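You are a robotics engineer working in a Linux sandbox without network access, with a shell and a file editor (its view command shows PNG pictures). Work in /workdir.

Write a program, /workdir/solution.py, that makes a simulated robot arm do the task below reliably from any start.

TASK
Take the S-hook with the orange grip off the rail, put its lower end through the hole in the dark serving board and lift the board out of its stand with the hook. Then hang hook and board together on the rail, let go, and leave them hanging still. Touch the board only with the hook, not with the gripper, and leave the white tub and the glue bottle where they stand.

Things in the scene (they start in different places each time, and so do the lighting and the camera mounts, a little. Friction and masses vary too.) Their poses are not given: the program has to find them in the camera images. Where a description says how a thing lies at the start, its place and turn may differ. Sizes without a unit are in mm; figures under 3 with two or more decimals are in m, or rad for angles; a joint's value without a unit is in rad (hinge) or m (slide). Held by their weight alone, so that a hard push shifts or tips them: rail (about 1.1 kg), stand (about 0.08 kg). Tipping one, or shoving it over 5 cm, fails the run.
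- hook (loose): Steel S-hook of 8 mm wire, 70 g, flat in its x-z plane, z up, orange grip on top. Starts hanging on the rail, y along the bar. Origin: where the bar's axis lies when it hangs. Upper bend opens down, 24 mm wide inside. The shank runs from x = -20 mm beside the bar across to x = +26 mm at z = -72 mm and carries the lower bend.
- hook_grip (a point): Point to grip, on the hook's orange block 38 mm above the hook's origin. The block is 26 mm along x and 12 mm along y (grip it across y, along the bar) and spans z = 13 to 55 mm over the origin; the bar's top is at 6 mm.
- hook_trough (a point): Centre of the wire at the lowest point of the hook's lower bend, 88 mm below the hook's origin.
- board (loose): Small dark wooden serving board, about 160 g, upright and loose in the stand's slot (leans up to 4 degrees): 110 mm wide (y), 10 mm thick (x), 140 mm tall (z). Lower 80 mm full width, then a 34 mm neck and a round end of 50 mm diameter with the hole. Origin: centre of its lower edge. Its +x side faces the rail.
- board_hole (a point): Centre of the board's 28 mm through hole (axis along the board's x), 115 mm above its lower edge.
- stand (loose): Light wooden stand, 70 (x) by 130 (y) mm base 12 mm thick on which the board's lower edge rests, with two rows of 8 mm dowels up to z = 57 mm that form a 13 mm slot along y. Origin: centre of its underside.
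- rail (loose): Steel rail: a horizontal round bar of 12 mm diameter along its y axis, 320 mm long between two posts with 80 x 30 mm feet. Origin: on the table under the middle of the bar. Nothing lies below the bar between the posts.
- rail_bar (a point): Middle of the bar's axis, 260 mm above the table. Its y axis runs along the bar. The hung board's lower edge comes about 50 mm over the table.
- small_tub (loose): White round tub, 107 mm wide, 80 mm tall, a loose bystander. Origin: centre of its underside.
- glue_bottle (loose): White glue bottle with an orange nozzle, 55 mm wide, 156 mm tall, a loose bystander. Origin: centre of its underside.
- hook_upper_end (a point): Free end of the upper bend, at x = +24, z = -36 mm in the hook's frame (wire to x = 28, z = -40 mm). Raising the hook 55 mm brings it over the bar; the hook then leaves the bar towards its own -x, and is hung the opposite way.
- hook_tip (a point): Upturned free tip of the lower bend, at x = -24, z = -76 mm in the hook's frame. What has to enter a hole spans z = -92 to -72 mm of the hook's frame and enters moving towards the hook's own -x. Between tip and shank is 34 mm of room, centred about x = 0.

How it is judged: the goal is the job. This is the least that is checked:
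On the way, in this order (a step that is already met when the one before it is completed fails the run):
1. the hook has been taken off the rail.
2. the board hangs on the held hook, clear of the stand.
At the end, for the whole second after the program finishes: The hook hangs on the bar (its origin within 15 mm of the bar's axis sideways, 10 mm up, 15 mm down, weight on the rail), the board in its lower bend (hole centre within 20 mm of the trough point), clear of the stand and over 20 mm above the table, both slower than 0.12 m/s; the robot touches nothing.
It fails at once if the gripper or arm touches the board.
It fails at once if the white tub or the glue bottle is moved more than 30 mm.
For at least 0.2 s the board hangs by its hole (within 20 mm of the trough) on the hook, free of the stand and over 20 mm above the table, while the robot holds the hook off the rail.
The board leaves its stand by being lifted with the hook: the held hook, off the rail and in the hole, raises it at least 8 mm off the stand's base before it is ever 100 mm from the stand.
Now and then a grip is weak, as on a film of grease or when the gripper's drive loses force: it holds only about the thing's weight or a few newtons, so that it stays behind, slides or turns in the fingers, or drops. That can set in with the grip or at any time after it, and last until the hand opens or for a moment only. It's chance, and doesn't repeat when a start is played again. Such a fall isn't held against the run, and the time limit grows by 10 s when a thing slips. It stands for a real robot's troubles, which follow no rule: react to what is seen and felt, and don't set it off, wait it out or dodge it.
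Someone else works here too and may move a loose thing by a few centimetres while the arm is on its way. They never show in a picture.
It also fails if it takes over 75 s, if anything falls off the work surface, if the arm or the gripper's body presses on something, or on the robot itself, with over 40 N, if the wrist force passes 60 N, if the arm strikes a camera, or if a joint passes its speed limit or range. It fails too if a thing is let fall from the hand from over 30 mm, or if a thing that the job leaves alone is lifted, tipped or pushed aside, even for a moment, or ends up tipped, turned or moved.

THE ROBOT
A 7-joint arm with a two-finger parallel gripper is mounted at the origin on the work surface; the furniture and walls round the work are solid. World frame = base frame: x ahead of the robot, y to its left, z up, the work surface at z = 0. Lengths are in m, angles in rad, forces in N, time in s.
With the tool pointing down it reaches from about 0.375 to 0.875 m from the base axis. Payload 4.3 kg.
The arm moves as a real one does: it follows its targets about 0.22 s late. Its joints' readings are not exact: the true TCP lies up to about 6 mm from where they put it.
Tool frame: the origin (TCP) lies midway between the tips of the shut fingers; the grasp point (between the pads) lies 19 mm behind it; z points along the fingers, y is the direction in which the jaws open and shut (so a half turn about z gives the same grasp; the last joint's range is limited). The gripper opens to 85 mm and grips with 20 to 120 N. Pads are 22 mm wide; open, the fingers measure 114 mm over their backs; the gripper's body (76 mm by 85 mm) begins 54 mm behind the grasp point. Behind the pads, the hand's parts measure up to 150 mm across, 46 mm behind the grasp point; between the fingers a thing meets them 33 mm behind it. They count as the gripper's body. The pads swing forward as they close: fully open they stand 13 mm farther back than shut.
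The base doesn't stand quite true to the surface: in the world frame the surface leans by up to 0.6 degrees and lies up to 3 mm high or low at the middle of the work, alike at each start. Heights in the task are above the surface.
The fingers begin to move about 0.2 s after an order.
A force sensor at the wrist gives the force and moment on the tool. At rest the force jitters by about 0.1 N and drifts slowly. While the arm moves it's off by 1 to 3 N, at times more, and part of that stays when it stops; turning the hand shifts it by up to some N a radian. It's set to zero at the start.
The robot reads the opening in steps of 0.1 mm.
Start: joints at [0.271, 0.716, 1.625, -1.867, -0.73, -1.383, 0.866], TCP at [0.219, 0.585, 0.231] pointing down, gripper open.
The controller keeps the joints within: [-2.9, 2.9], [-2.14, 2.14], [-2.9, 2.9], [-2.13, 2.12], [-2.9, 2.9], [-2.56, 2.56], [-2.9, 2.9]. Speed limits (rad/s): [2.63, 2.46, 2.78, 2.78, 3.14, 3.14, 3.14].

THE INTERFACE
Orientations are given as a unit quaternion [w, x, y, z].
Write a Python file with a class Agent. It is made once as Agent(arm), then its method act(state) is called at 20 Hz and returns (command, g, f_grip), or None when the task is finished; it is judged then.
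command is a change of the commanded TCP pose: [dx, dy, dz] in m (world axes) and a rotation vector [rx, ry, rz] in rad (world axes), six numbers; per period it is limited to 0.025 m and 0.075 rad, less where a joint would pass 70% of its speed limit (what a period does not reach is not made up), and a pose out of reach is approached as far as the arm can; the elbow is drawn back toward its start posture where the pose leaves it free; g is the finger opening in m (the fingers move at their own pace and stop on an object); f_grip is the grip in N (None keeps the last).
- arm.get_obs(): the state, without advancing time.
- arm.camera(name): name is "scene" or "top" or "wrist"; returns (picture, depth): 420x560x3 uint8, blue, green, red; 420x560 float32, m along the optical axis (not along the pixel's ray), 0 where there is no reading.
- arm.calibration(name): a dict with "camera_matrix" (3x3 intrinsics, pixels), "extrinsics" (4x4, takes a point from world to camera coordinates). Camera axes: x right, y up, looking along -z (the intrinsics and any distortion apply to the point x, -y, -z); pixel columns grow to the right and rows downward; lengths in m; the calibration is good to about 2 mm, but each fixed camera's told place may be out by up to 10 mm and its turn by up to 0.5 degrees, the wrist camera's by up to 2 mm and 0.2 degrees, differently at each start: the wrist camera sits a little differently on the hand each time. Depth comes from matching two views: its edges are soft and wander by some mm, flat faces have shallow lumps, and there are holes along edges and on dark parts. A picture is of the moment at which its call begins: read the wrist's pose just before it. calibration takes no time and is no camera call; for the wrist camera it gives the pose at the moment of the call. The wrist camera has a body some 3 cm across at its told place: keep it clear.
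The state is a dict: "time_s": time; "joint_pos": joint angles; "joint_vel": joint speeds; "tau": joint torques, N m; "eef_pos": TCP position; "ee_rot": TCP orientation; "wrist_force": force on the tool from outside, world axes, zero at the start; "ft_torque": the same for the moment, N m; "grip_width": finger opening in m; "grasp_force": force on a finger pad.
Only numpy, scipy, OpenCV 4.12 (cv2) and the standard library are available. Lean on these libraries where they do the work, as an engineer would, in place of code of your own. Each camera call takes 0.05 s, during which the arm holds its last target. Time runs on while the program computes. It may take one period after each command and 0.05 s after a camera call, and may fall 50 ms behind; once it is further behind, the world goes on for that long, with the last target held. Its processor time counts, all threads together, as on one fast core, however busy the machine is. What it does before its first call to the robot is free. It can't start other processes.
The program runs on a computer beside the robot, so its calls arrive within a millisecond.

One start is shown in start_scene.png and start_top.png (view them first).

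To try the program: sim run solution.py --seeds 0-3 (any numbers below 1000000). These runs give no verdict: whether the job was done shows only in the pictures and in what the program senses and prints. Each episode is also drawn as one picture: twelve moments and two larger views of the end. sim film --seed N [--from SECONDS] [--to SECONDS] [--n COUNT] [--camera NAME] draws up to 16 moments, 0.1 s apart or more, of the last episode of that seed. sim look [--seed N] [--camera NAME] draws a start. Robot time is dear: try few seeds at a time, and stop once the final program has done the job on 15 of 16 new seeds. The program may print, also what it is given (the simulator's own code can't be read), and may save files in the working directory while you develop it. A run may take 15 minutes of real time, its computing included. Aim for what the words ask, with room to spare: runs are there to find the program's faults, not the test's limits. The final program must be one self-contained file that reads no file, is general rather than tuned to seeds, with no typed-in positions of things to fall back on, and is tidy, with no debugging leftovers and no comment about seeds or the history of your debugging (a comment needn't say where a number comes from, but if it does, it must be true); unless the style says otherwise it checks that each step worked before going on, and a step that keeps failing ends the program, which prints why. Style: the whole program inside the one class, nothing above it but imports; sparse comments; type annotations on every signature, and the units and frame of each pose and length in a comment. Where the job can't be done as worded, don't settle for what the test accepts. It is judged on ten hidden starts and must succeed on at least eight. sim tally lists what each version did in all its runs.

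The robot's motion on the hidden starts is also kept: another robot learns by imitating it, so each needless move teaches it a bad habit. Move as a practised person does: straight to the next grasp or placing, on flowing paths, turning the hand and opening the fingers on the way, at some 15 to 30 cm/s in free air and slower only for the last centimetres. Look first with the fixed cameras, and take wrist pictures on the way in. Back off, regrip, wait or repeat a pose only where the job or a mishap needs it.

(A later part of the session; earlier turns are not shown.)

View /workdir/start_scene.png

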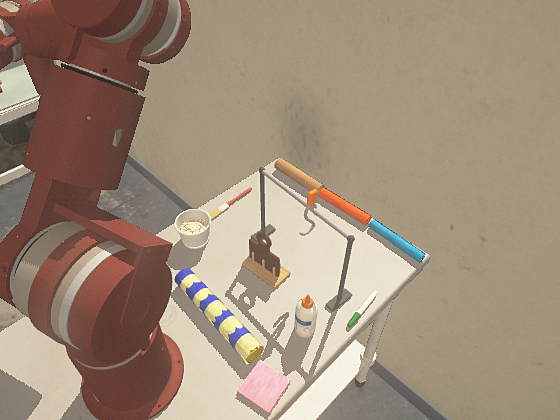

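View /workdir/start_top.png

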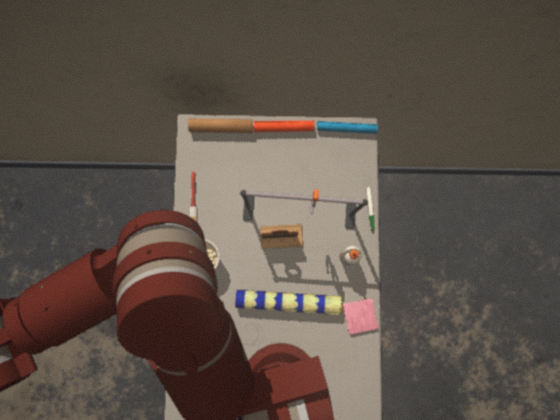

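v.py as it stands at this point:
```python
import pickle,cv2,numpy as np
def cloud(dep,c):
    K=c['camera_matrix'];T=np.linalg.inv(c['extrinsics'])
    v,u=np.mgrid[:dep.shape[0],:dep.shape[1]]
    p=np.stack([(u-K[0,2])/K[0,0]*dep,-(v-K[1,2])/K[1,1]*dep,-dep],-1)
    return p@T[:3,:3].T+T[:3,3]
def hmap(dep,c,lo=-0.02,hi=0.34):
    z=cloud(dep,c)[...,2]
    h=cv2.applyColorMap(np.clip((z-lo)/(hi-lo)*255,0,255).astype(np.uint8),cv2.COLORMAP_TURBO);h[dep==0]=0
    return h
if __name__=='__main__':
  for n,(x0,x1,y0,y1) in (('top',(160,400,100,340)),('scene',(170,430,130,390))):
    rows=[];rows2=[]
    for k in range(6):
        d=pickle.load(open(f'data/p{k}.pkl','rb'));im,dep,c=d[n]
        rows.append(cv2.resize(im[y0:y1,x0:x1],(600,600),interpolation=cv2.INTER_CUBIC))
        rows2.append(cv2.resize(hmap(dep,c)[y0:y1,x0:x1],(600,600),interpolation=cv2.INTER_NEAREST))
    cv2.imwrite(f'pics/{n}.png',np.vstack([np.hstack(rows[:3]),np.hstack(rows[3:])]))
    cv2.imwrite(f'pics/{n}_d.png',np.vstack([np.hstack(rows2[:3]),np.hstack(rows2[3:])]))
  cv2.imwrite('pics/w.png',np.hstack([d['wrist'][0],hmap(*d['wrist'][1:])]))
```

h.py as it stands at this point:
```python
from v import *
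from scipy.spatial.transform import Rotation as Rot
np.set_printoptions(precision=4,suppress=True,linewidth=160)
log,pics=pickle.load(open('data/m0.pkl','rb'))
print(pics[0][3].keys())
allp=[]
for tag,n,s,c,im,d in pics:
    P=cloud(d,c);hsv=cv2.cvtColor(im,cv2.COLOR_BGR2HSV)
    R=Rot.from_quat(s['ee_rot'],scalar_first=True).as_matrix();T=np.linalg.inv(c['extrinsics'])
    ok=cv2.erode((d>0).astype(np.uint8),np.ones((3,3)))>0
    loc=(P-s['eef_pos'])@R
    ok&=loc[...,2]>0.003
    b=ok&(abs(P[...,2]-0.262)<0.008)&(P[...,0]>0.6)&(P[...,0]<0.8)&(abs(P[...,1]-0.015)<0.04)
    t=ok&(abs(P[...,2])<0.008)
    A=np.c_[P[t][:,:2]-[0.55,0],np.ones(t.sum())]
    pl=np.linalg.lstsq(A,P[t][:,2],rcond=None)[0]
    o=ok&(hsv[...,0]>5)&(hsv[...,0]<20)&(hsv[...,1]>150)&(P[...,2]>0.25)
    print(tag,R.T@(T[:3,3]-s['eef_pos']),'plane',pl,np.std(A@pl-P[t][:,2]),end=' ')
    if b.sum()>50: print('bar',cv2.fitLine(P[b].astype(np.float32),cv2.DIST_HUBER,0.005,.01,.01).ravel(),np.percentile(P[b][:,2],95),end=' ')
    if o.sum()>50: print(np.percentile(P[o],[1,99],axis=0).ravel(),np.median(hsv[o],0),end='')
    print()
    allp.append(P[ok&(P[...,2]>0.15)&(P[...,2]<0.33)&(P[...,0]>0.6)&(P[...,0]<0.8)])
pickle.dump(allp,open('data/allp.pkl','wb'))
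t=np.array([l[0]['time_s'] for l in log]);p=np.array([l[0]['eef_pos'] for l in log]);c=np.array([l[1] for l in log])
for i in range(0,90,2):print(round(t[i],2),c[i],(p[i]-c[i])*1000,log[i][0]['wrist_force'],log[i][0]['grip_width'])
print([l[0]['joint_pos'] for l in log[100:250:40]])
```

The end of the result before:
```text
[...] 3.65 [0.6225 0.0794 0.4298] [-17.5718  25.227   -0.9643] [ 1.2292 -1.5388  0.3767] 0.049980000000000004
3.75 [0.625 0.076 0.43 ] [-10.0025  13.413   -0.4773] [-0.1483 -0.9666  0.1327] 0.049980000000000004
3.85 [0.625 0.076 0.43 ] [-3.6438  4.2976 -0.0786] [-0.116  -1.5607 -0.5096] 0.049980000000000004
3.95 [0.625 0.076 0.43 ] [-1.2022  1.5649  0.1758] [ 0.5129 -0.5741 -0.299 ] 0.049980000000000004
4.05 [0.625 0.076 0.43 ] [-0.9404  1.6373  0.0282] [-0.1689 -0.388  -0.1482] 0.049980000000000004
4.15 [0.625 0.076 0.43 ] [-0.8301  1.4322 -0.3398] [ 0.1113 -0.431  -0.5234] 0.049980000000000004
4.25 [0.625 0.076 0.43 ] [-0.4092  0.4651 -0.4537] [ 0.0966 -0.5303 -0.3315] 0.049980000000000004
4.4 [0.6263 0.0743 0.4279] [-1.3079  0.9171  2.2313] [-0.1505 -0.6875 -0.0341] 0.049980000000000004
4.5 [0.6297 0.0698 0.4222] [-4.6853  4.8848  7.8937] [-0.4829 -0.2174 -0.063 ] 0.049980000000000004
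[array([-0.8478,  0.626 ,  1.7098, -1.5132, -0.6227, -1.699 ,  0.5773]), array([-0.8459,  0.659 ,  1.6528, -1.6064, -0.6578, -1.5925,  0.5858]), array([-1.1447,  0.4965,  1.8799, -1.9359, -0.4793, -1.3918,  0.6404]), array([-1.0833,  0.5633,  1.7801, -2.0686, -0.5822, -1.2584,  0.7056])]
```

```bash
cd /workdir; cat > h2.py <<'E'
from v import *
np.set_printoptions(precision=4,suppress=True,linewidth=160)
log,pics=pickle.load(open('data/m0.pkl','rb'))
allp=pickle.load(open('data/allp.pkl','rb'))
from scipy.optimize import least_squares
tiles=[]
for (tag,n,s,c,im,d),P in zip(pics,allp):
    if tag in 'afg':continue
    b=P[(abs(P[:,2]-0.264)<0.014)&(abs(P[:,1]-0.015)<0.05)]
    def f(q): return np.hypot(b[:,0]-q[0]-q[2]*(b[:,1]+0.068),b[:,2]-q[1]-q[3]*(b[:,1]+0.068))-0.006
    r=least_squares(f,[0.673,0.258,0,0],loss='soft_l1',f_scale=0.001);print(tag,r.x,np.median(abs(r.fun)))
    q=r.x;h=P[abs(P[:,1]+0.068)<0.014]-[q[0],0,q[1]]
    I=np.full((800,500,3),255,np.uint8)
    for x in range(-50,51,10):cv2.line(I,(250+5*x,0),(250+5*x,800),(200,200,200) if x else (0,0,255))
    for z in range(-100,61,10):cv2.line(I,(0,300-5*z),(500,300-5*z),(200,200,200) if z else (0,0,255))
    for p in h:cv2.circle(I,(int(250+5000*p[0]),int(300-5000*p[2])),1,(0,0,0),-1)
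    cv2.putText(I,tag,(5,20),0,0.7,(0,155,0),2);tiles.append(I)
cv2.imwrite('pics/h.png',np.vstack([np.hstack(tiles[:3]),np.hstack(tiles[3:6])]))
im=pics[-1][4];cv2.imwrite('pics/h2.png',np.hstack([cv2.resize(pics[-1][4][200:400,230:380],None,fx=5,fy=5,interpolation=cv2.INTER_CUBIC),cv2.resize(pics[-2][4][220:420,240:390],None,fx=5,fy=5,interpolation=cv2.INTER_CUBIC)]))
E
python3 h2.py
```

View /workdir/pics/h.png

View /workdir/pics/h2.png

```text
b [ 0.6737  0.2648 -0.0277  0.0133] 0.0005853539804003974
c [ 0.6755  0.2649 -0.0391  0.0139] 0.000524818850196832
d [ 0.6748  0.2648 -0.0332  0.0132] 0.00044646746023634977
e [ 0.674   0.2647 -0.0305  0.0119] 0.0005132201067175384
side [ 0.6706  0.2595 -0.031   0.0444] 0.0007070165165611706
side2 [ 0.67    0.2578 -0.0293  0.0261] 0.0005835943867740943
```

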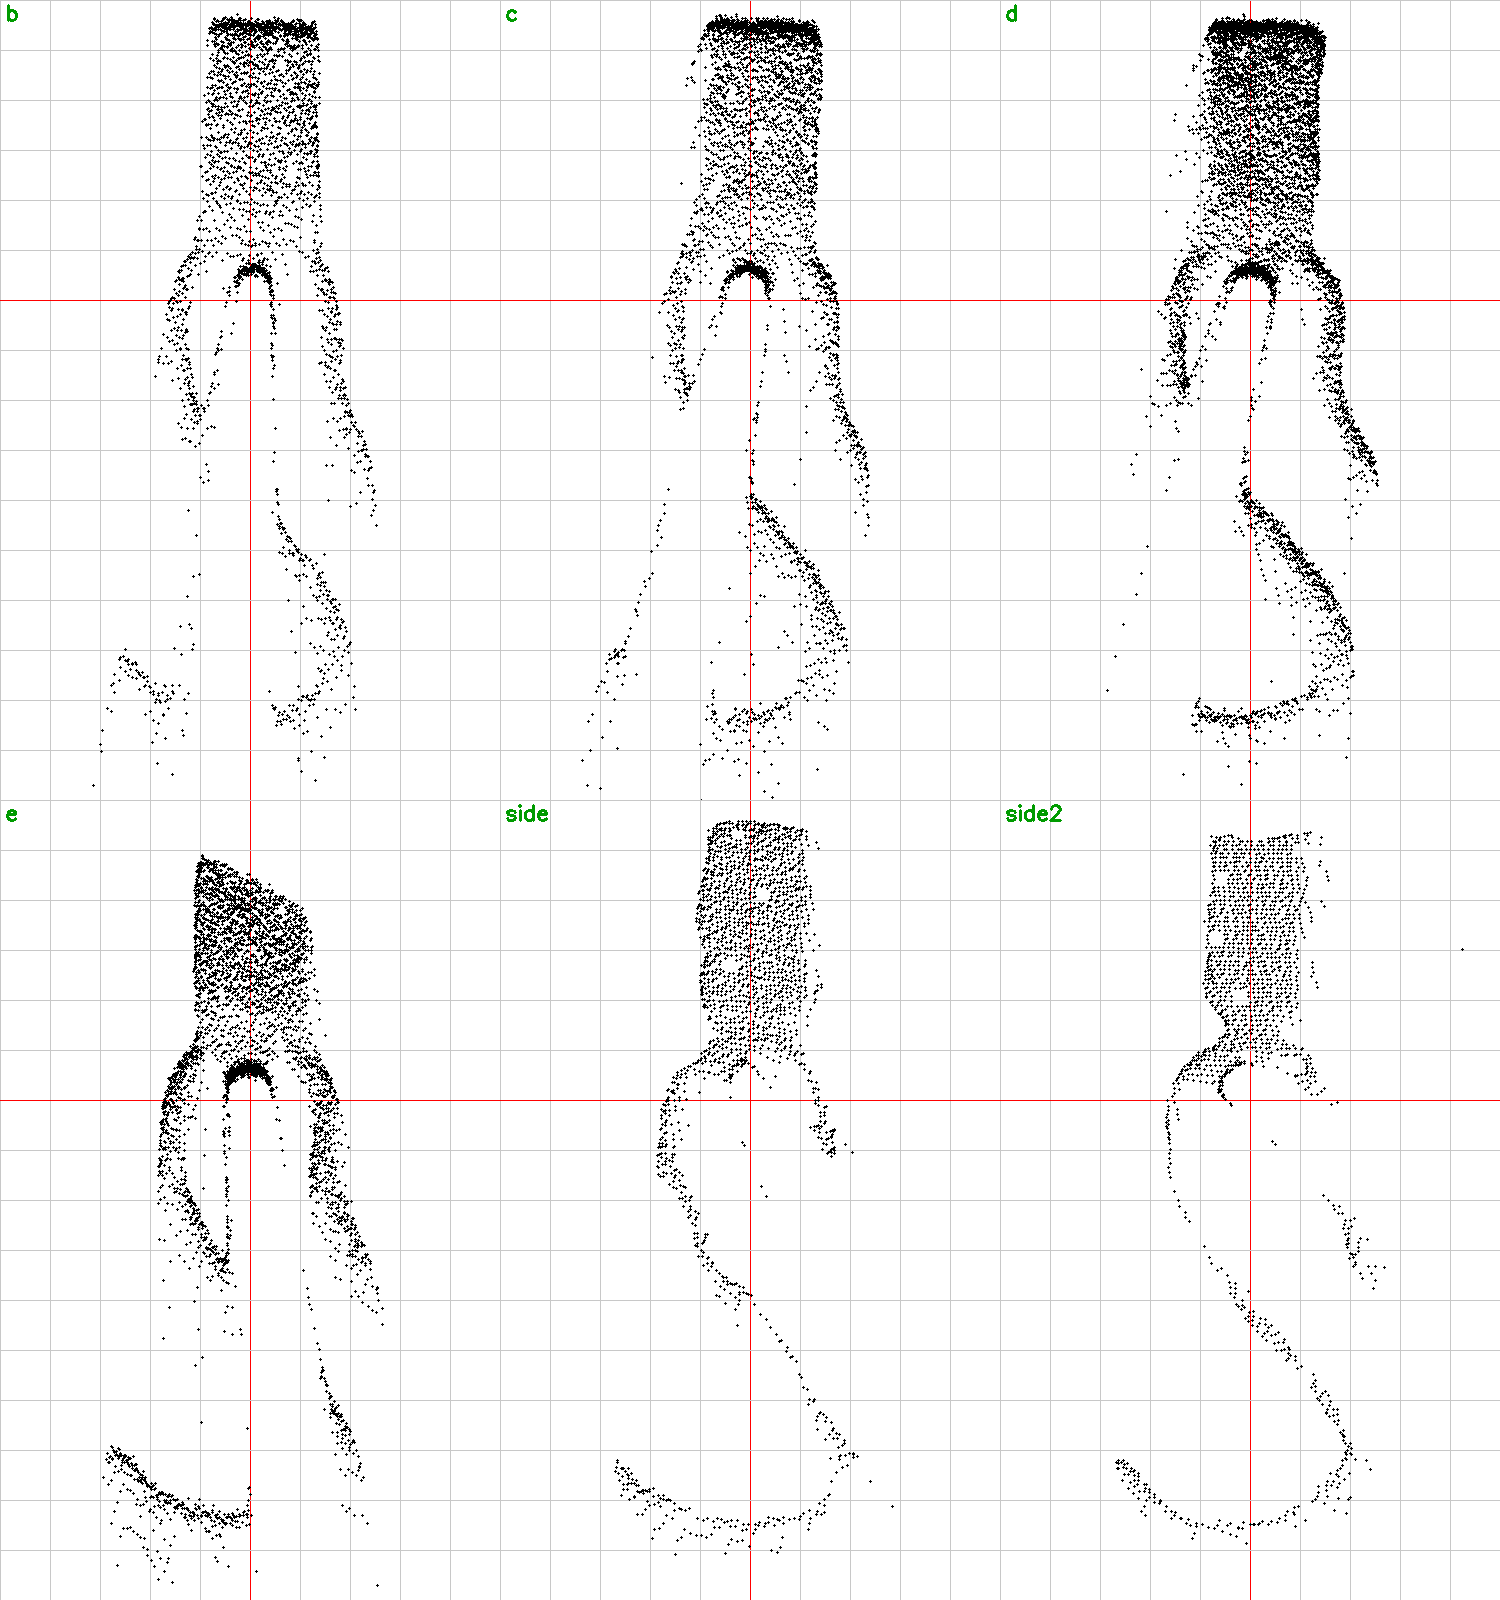

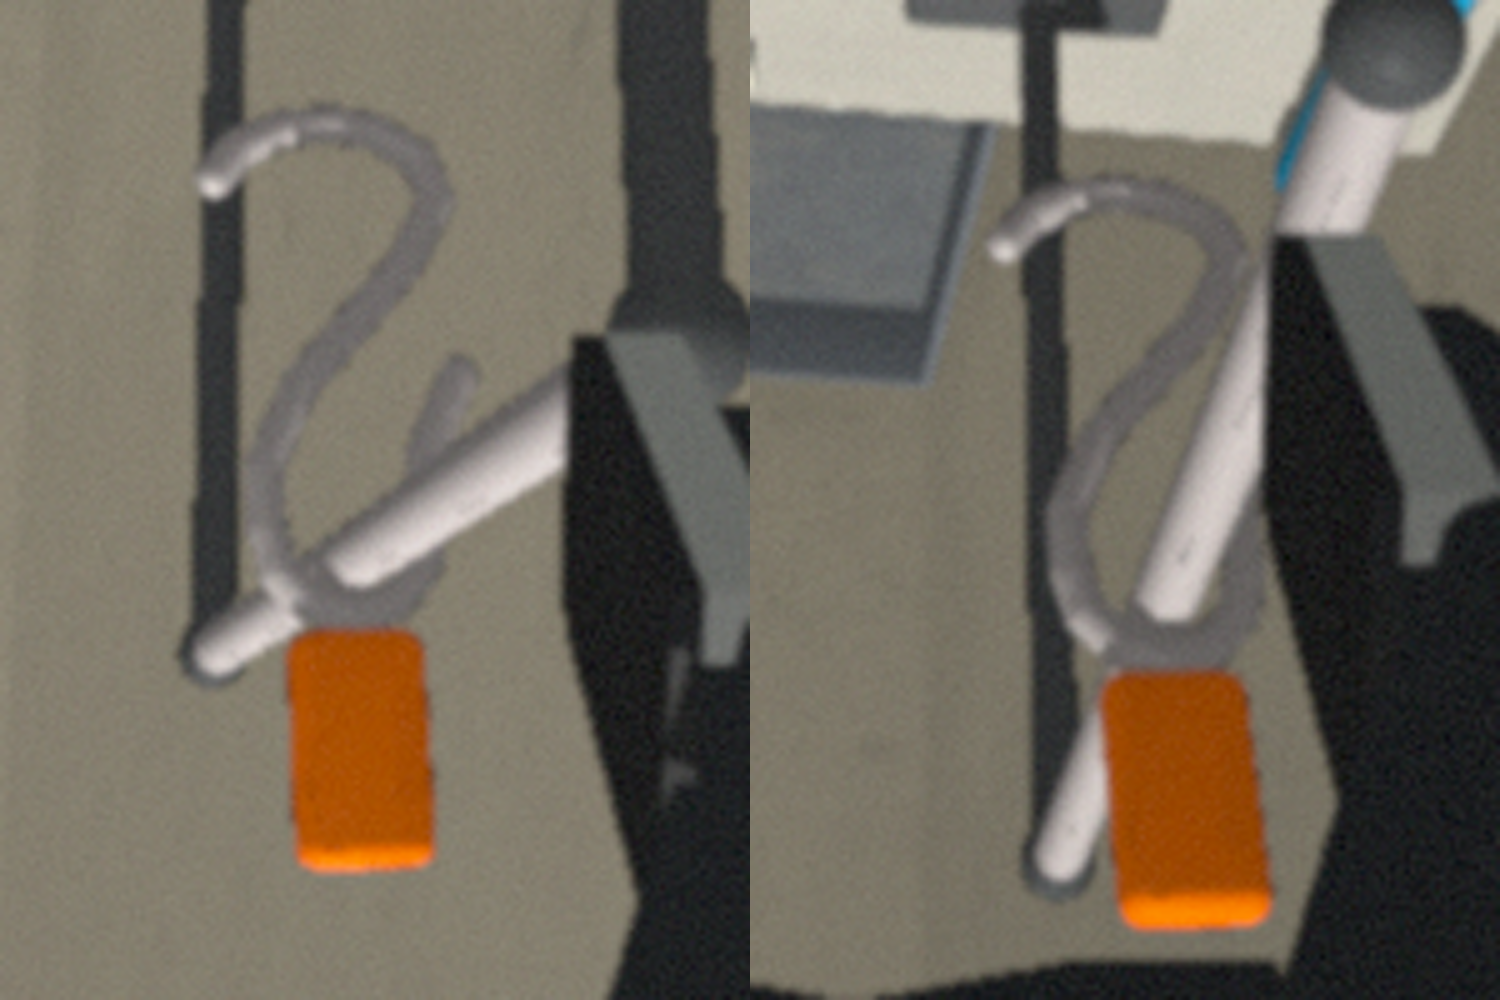

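```bash
cd /workdir; cat > h3.py <<'E'
from v import *
from scipy.spatial.transform import Rotation as Rot
log,pics=pickle.load(open('data/m0.pkl','rb'))
tiles=[]
for i,o,pit in ((-1,[0.6705,-0.0705,0.2575],0.04),(-2,[0.671,-0.070,0.2595],0.04)):
    tag,n,s,c,im,d=pics[i]
    R=(Rot.from_euler('z',0.03)*Rot.from_euler('y',pit)).as_matrix()
    v,u=np.mgrid[:1360,:720];X=np.stack([(u-360)/8000,0*u,(480-v)/8000],-1)@R.T+o
    E=c['extrinsics'];K=c['camera_matrix'];q=X@E[:3,:3].T+E[:3,3]
    I=cv2.remap(im,(K[0,0]*q[...,0]/-q[...,2]+K[0,2]).astype(np.float32),(K[0,0]*-q[...,1]/-q[...,2]+K[1,2]).astype(np.float32),cv2.INTER_CUBIC)
    I=cv2.convertScaleAbs(I,alpha=2,beta=-90)
    for x in range(-40,41,10):cv2.line(I,(360+8*x,0),(360+8*x,1360),(200,200,0) if x else (0,0,255))
    for z in range(-100,61,10):cv2.line(I,(0,480-8*z),(720,480-8*z),(200,200,0) if z else (0,0,255))
    tiles.append(I)
cv2.imwrite('pics/h.png',np.hstack(tiles))
E
python3 h3.py
```

View /workdir/pics/h.png

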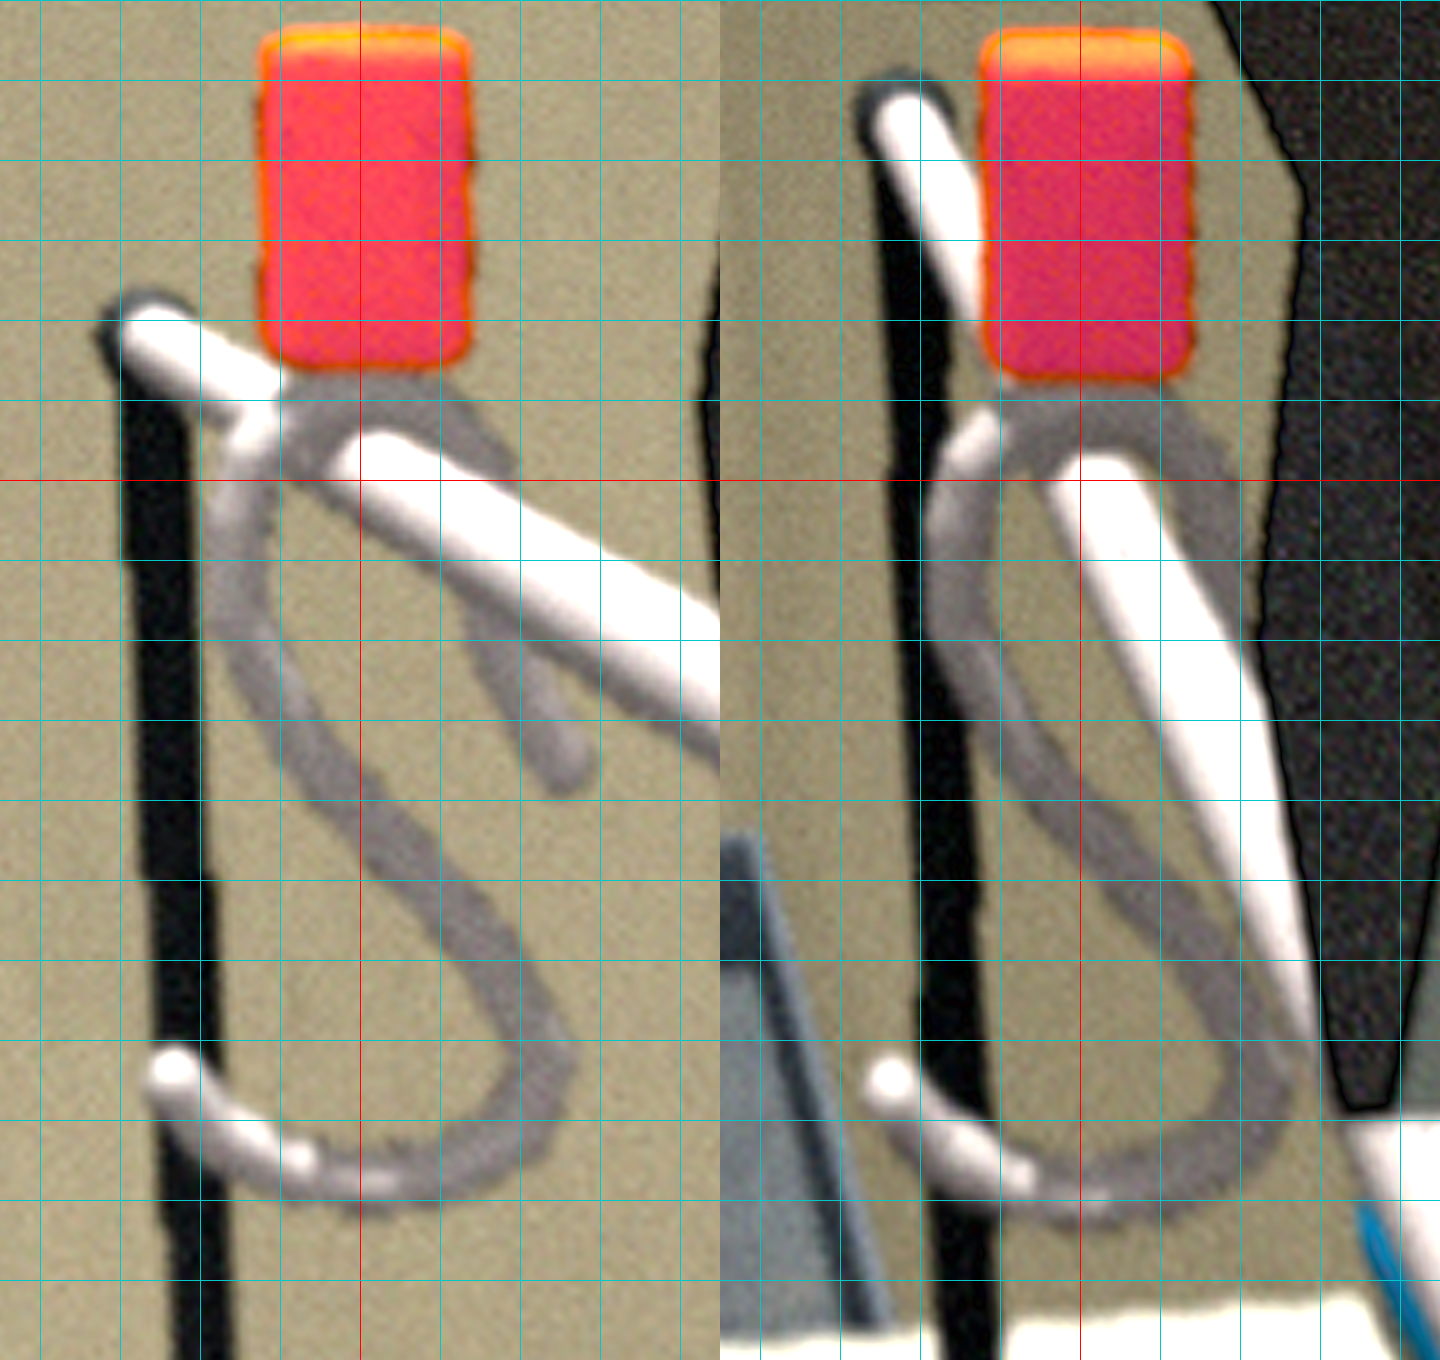

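```bash
cd /workdir; rm -f pics/*; for s in $(seq 10 29); do sim look --seed $s --camera top >/dev/null; done; ls pics | head -3; python3 - <<'E'
import cv2,glob,numpy as np
f=sorted(glob.glob('/workdir/pics/*'));ims=[cv2.imread(x) for x in f];print(len(f),ims[0].shape)
k=ims[0].shape[1]/560
t=[cv2.resize(i[int(100*k):int(330*k),int(165*k):int(395*k)],(380,380),interpolation=cv2.INTER_CUBIC) for i in ims]
cv2.imwrite('/workdir/pics/all.png',np.vstack([np.hstack(t[i:i+5]) for i in range(0,20,5)]))
E
```

View /workdir/pics/all.png

```text
look_1.png
look_10.png
look_11.png
20 (420, 560, 3)
```

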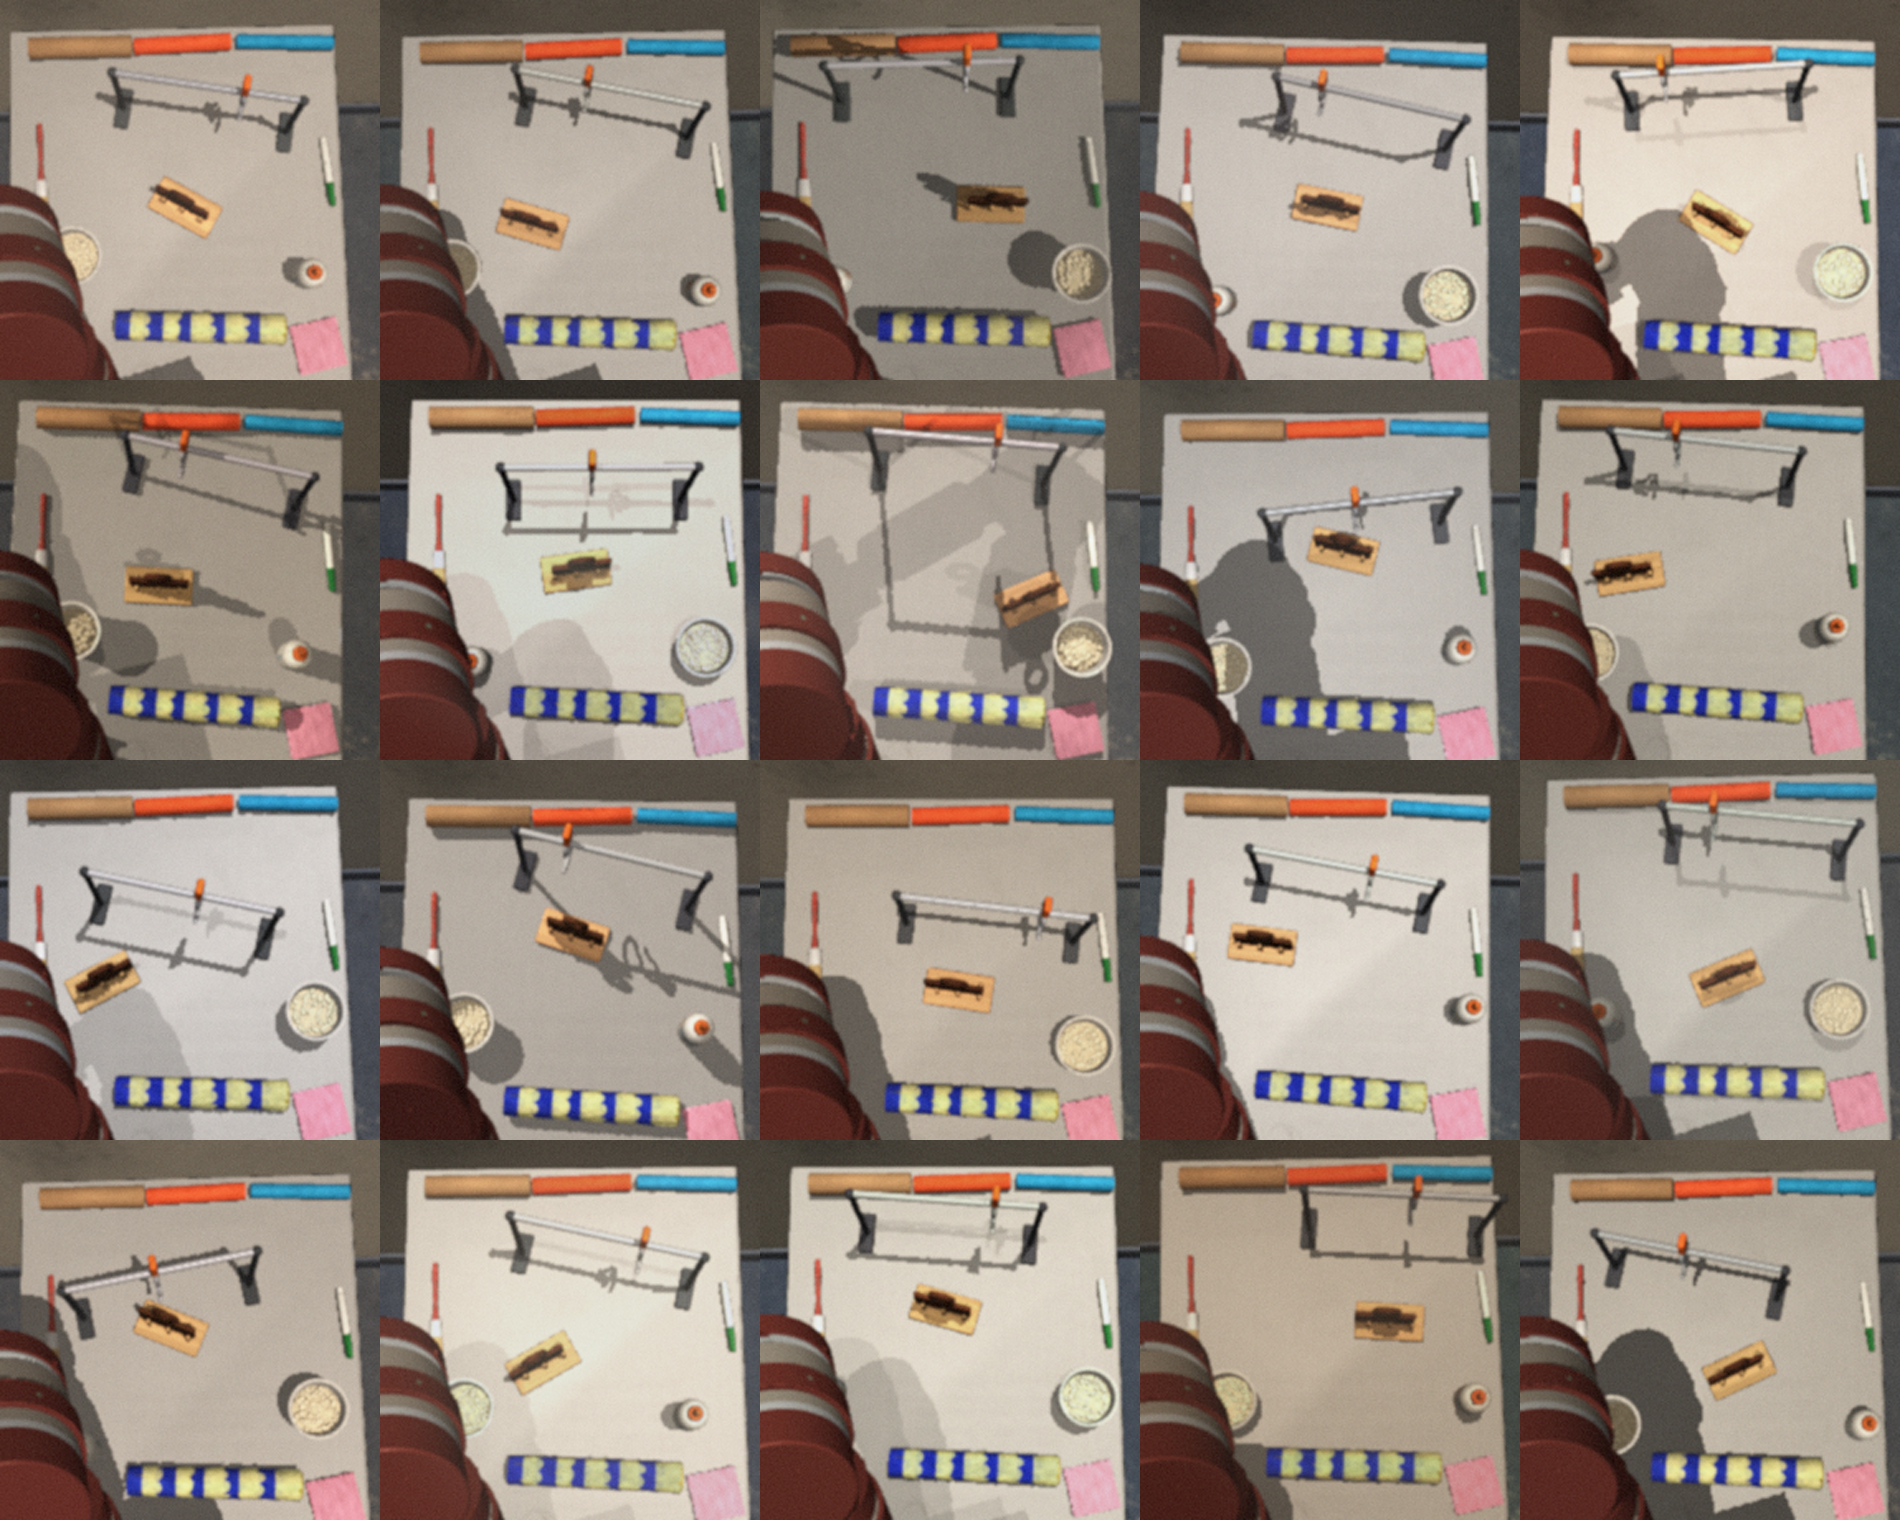

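```bash
cd /workdir; rm -f pics/*; for s in $(seq 10 129); do f=$(sim look --seed $s --camera top | grep -o '/workdir/pics/[a-z_0-9]*.png'); mv $f data/look_$s.png; done; cat > gap.py <<'E'
import cv2,numpy as np
from v import *
d=pickle.load(open('data/p0.pkl','rb'));c=d['top'][2];T=np.linalg.inv(c['extrinsics']);K=c['camera_matrix']
def W(u,v,z):
    r=T[:3,:3]@[(u-K[0,2])/K[0,0],-(v-K[1,2])/K[1,1],-1];return T[:3,3]+r*(z-T[2,3])/r[2]
t=[]
for s in range(30,130):
    i=cv2.imread(f'data/look_{s}.png');i=cv2.resize(i[115:285,175:385],None,fx=0.95,fy=0.95);cv2.putText(i,str(s),(2,150),0,0.5,(0,255,0),1);t.append(i)
cv2.imwrite('pics/all.png',np.vstack([np.hstack(t[i:i+10]) for i in range(0,100,10)]))
E
python3 gap.py
cat > kin.py <<'E'
import pickle,numpy as np
from scipy.optimize import least_squares
from scipy.spatial.transform import Rotation as Rot
np.set_printoptions(precision=4,suppress=True,linewidth=160)
log,_=pickle.load(open('data/m0.pkl','rb'))
Q=np.array([l[0]['joint_pos'] for l in log])[::4];P=np.array([l[0]['eef_pos'] for l in log])[::4];R=Rot.from_quat([l[0]['ee_rot'] for l in log[::4]],scalar_first=True)
import itertools
best=[]
for sg in itertools.product([1,-1],repeat=7):
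  for b in range(4):
    M=Rot.from_euler('z',b*np.pi/2)
    for j in range(7):M=M*Rot.from_euler('zy'[j%2],sg[j]*Q[:,j])
    D=M.inv()*R;best.append(((D*D[0].inv()).magnitude().max(),sg,b,D[0].as_rotvec()))
best.sort(key=lambda x:x[0]);print(best[:4])
_,sg,b,_=best[0]
M=Rot.from_euler('z',b*np.pi/2);A=[np.tile(np.eye(3)[:,2:],(len(Q),1,1))]
for j in range(7):
    M=M*Rot.from_euler('zy'[j%2],sg[j]*Q[:,j])
    if j in(1,3,5):A.append(M.as_matrix()[:,:,2:])
A=np.concatenate(A,2).reshape(-1,4);x=np.linalg.lstsq(A,P.ravel(),rcond=None)[0];print(x,abs(A@x-P.ravel()).max())
E
python3 kin.py
```

View /workdir/pics/all.png

```text
[(np.float64(7.752925166766727e-16), (1, 1, 1, -1, 1, -1, 1), 0, array([0.    , 0.    , 3.1415])), (np.float64(9.429739655889402e-16), (1, -1, 1, 1, 1, 1, 1), 2, array([ 0.    ,  0.    , -0.0001])), (np.float64(0.5570436227658786), (1, 1, 1, 1, -1, 1, 1), 3, array([ 0.0753, -0.0072,  1.1781])), (np.float64(0.5570436227658787), (1, -1, 1, -1, -1, -1, 1), 1, array([-0.008 , -0.0838, -1.962 ]))]
[0.1652 0.7563 0.525  0.4263] 0.11225965699763257
```

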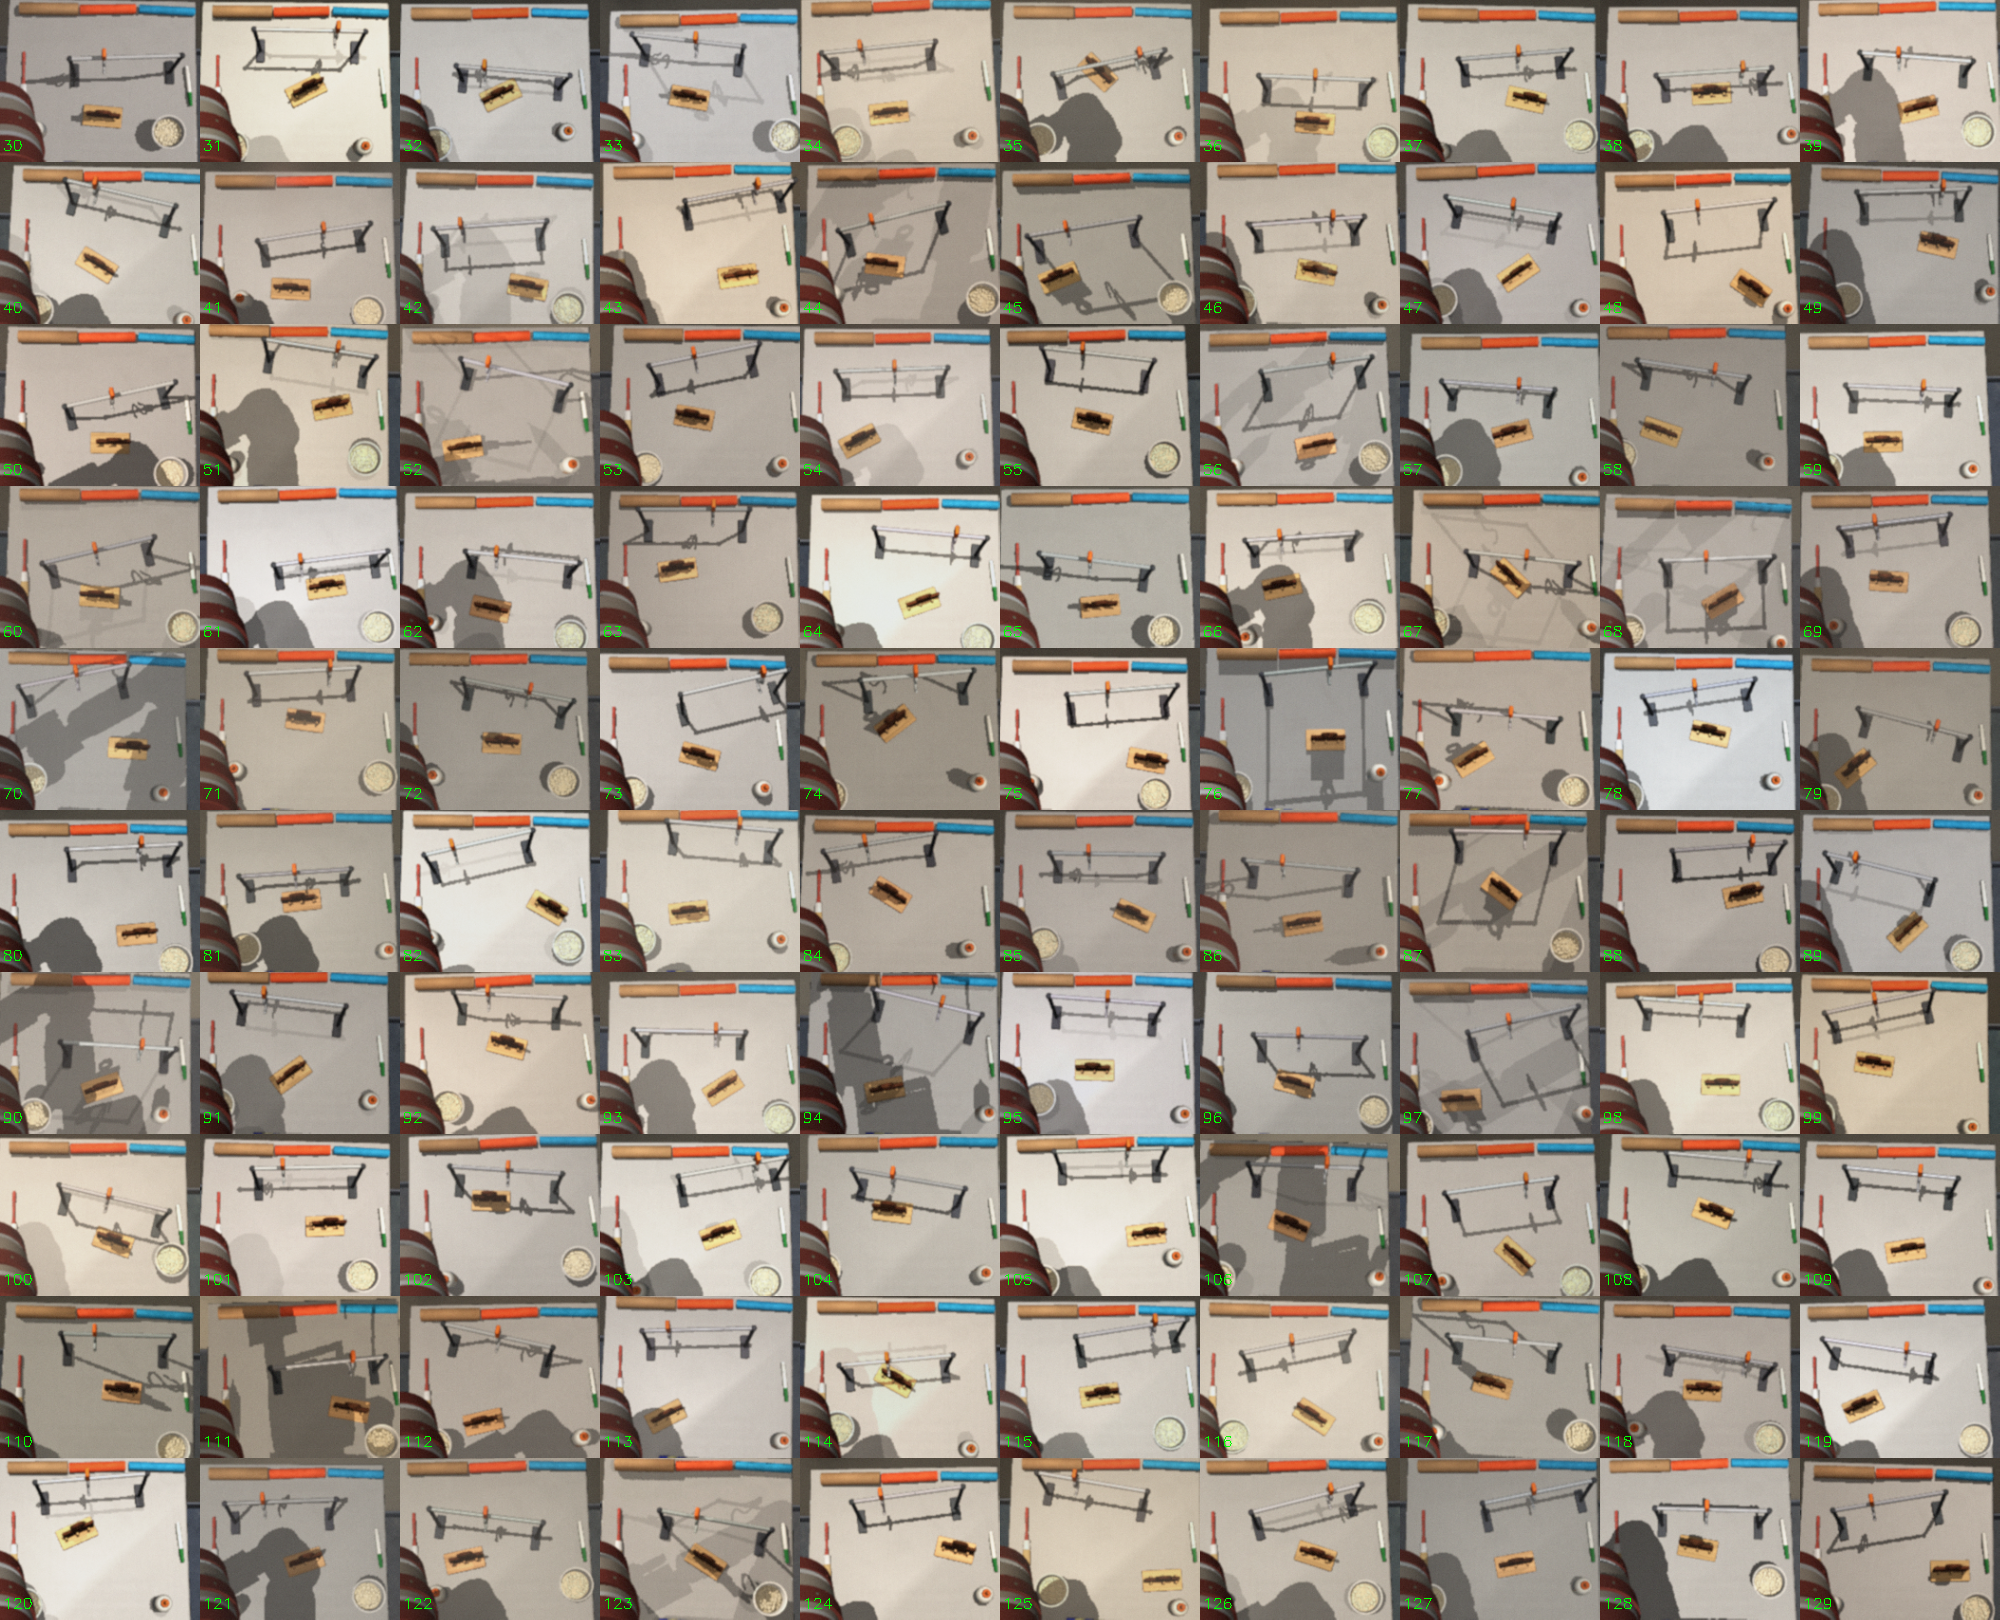

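```bash
cd /workdir; cat > kin.py <<'E'
import pickle,numpy as np
from scipy.optimize import least_squares
from scipy.spatial.transform import Rotation as Rot
np.set_printoptions(precision=4,suppress=True,linewidth=160)
log,_=pickle.load(open('data/m0.pkl','rb'))
Q=np.array([l[0]['joint_pos'] for l in log])[::2];P=np.array([l[0]['eef_pos'] for l in log])[::2]
sg=(1,-1,1,1,1,1,1)
def frames(Q):
    M=Rot.from_euler('z',np.pi);A=[np.tile(np.eye(3),(len(Q),1,1))]
    for j in range(7):
        M=M*Rot.from_euler('zy'[j%2],sg[j]*Q[:,j]);A.append(M.as_matrix())
    return A
A=frames(Q)
cols=[(0,2),(1,0),(1,1),(2,0),(3,2),(3,0),(3,1),(4,0),(5,2),(5,0),(5,1),(6,0),(7,2)]
B=np.stack([A[i][:,:,k] for i,k in cols],-1).reshape(-1,len(cols));x=np.linalg.lstsq(B,P.ravel(),rcond=None)[0];print(dict(zip(cols,x.round(4))),abs(B@x-P.ravel()).max())
def fk(q):
    A=frames(q[None]);return sum(A[i][0,:,k]*v for (i,k),v in zip(cols,x)),A[7][0]
lim=np.array([2.9,2.14,2.9,2.12,2.9,2.56,2.9]);q0=np.array([-1.0833,0.5633,1.7801,-2.0686,-0.5822,-1.2584,0.7056])
if __name__=='__main__':
  for z in (0.22,0.33):
   for tilt in (10,0,-15,-30,-40):
    out=[]
    for X in (0.39,0.43,0.47,0.5,0.55,0.6):
        R=(Rot.from_euler('y',np.radians(tilt))*Rot.from_euler('x',np.pi)).as_matrix()
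        def f(q):
            p,M=fk(q);return np.r_[p-[X,0,z],0.3*Rot.from_matrix(M@R.T).as_rotvec(),1e-3*(q-Q[0])*[0,1,1,1,1,1,0]]
        r=least_squares(f,q0,bounds=(-lim,lim));out.append(f'{X}:{np.linalg.norm(r.fun[:6])*1000:4.0f} {r.x[[1,2,3]].round(2)}')
    print(z,tilt,' '.join(out))
E
python3 kin.py
```

```text
{(0, 2): np.float64(0.3647), (1, 0): np.float64(0.0), (1, 1): np.float64(-0.1105), (2, 0): np.float64(-0.0), (3, 2): np.float64(0.4921), (3, 0): np.float64(0.0), (3, 1): np.float64(0.09), (4, 0): np.float64(0.0), (5, 2): np.float64(0.3913), (5, 0): np.float64(-0.0), (5, 1): np.float64(0.0692), (6, 0): np.float64(0.0), (7, 2): np.float64(0.3729)} 1.1102230246251565e-15
0.22 10 0.39:   0 [ 0.18  0.68 -2.12] 0.43:   0 [ 0.23  1.13 -2.12] 0.47:   0 [ 0.51  1.72 -2.12] 0.5:   0 [ 0.65  1.75 -2.05] 0.55:   0 [ 0.71  1.63 -1.9 ] 0.6:   0 [ 0.78  1.54 -1.74]
0.22 0 0.39:   0 [ 0.16  0.09 -2.12] 0.43:   0 [ 0.16  0.44 -2.12] 0.47:   0 [ 0.19  0.82 -2.12] 0.5:   0 [ 0.24  1.15 -2.12] 0.55:   0 [ 0.65  1.81 -2.1 ] 0.6:   0 [ 0.7   1.67 -1.96]
0.22 -15 0.39:   0 [ 0.34 -0.83 -2.12] 0.43:   0 [ 0.25 -0.48 -2.12] 0.47:   0 [ 0.22 -0.15 -2.12] 0.5:   0 [ 0.21  0.09 -2.12] 0.55:   0 [ 0.22  0.5  -2.12] 0.6:   0 [ 0.27  0.94 -2.12]
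0.22 -30 0.39:  24 [ 0.88 -1.47 -2.12] 0.43:   2 [ 0.84 -1.39 -2.12] 0.47:   0 [ 0.4  -0.82 -2.12] 0.5:   0 [ 0.35 -0.61 -2.12] 0.55:   0 [ 0.33 -0.32 -2.12] 0.6:   0 [ 0.33 -0.07 -2.12]
0.22 -40 0.39:  64 [ 0.82 -1.45 -2.12] 0.43:  42 [ 0.8  -1.37 -2.12] 0.47:  21 [ 0.8  -1.31 -2.12] 0.5:   5 [ 0.84 -1.3  -2.12] 0.55:   0 [ 0.33 -0.42 -2.12] 0.6:   0 [ 0.34 -0.16 -2.12]
0.33 10 0.39:   0 [ 0.47  2.41 -2.12] 0.43:   0 [ 0.03  1.39 -1.97] 0.47:   0 [ 0.51  2.04 -1.96] 0.5:   0 [ 0.52  1.89 -1.88] 0.55:   0 [ 0.58  1.72 -1.74] 0.6:   0 [ 0.67  1.62 -1.58]
0.33 0 0.39:  13 [ 0.21  2.9  -2.12] 0.43:   0 [ 0.21  2.72 -2.12] 0.47:   0 [ 0.61  2.36 -2.11] 0.5:   0 [ 0.57  2.22 -2.05] 0.55:   0 [ 0.53  1.97 -1.93] 0.6:   0 [ 0.57  1.78 -1.79]
0.33 -15 0.39:  71 [ 0.3   2.9  -2.12] 0.43:  51 [ 0.23  2.9  -2.12] 0.47:  31 [ 0.17  2.9  -2.12] 0.5:  16 [ 0.13  2.9  -2.12] 0.55:   0 [ 0.11  2.66 -2.12] 0.6:   0 [ 0.59  2.16 -2.09]
0.33 -30 0.39: 131 [ 0.37  2.9  -2.12] 0.43: 112 [ 0.29  2.9  -2.12] 0.47:  93 [ 0.22  2.9  -2.12] 0.5:  78 [ 0.16  2.9  -2.12] 0.55:  54 [ 0.08  2.9  -2.12] 0.6:  30 [ 0.01  2.9  -2.12]
0.33 -40 0.39: 171 [ 0.42  2.9  -2.12] 0.43: 152 [ 0.32  2.9  -2.12] 0.47: 134 [ 0.24  2.9  -2.12] 0.5: 120 [ 0.18  2.9  -2.12] 0.55:  96 [ 0.09  2.9  -2.12] 0.6:   0 [-1.65  0.72 -2.12]
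```

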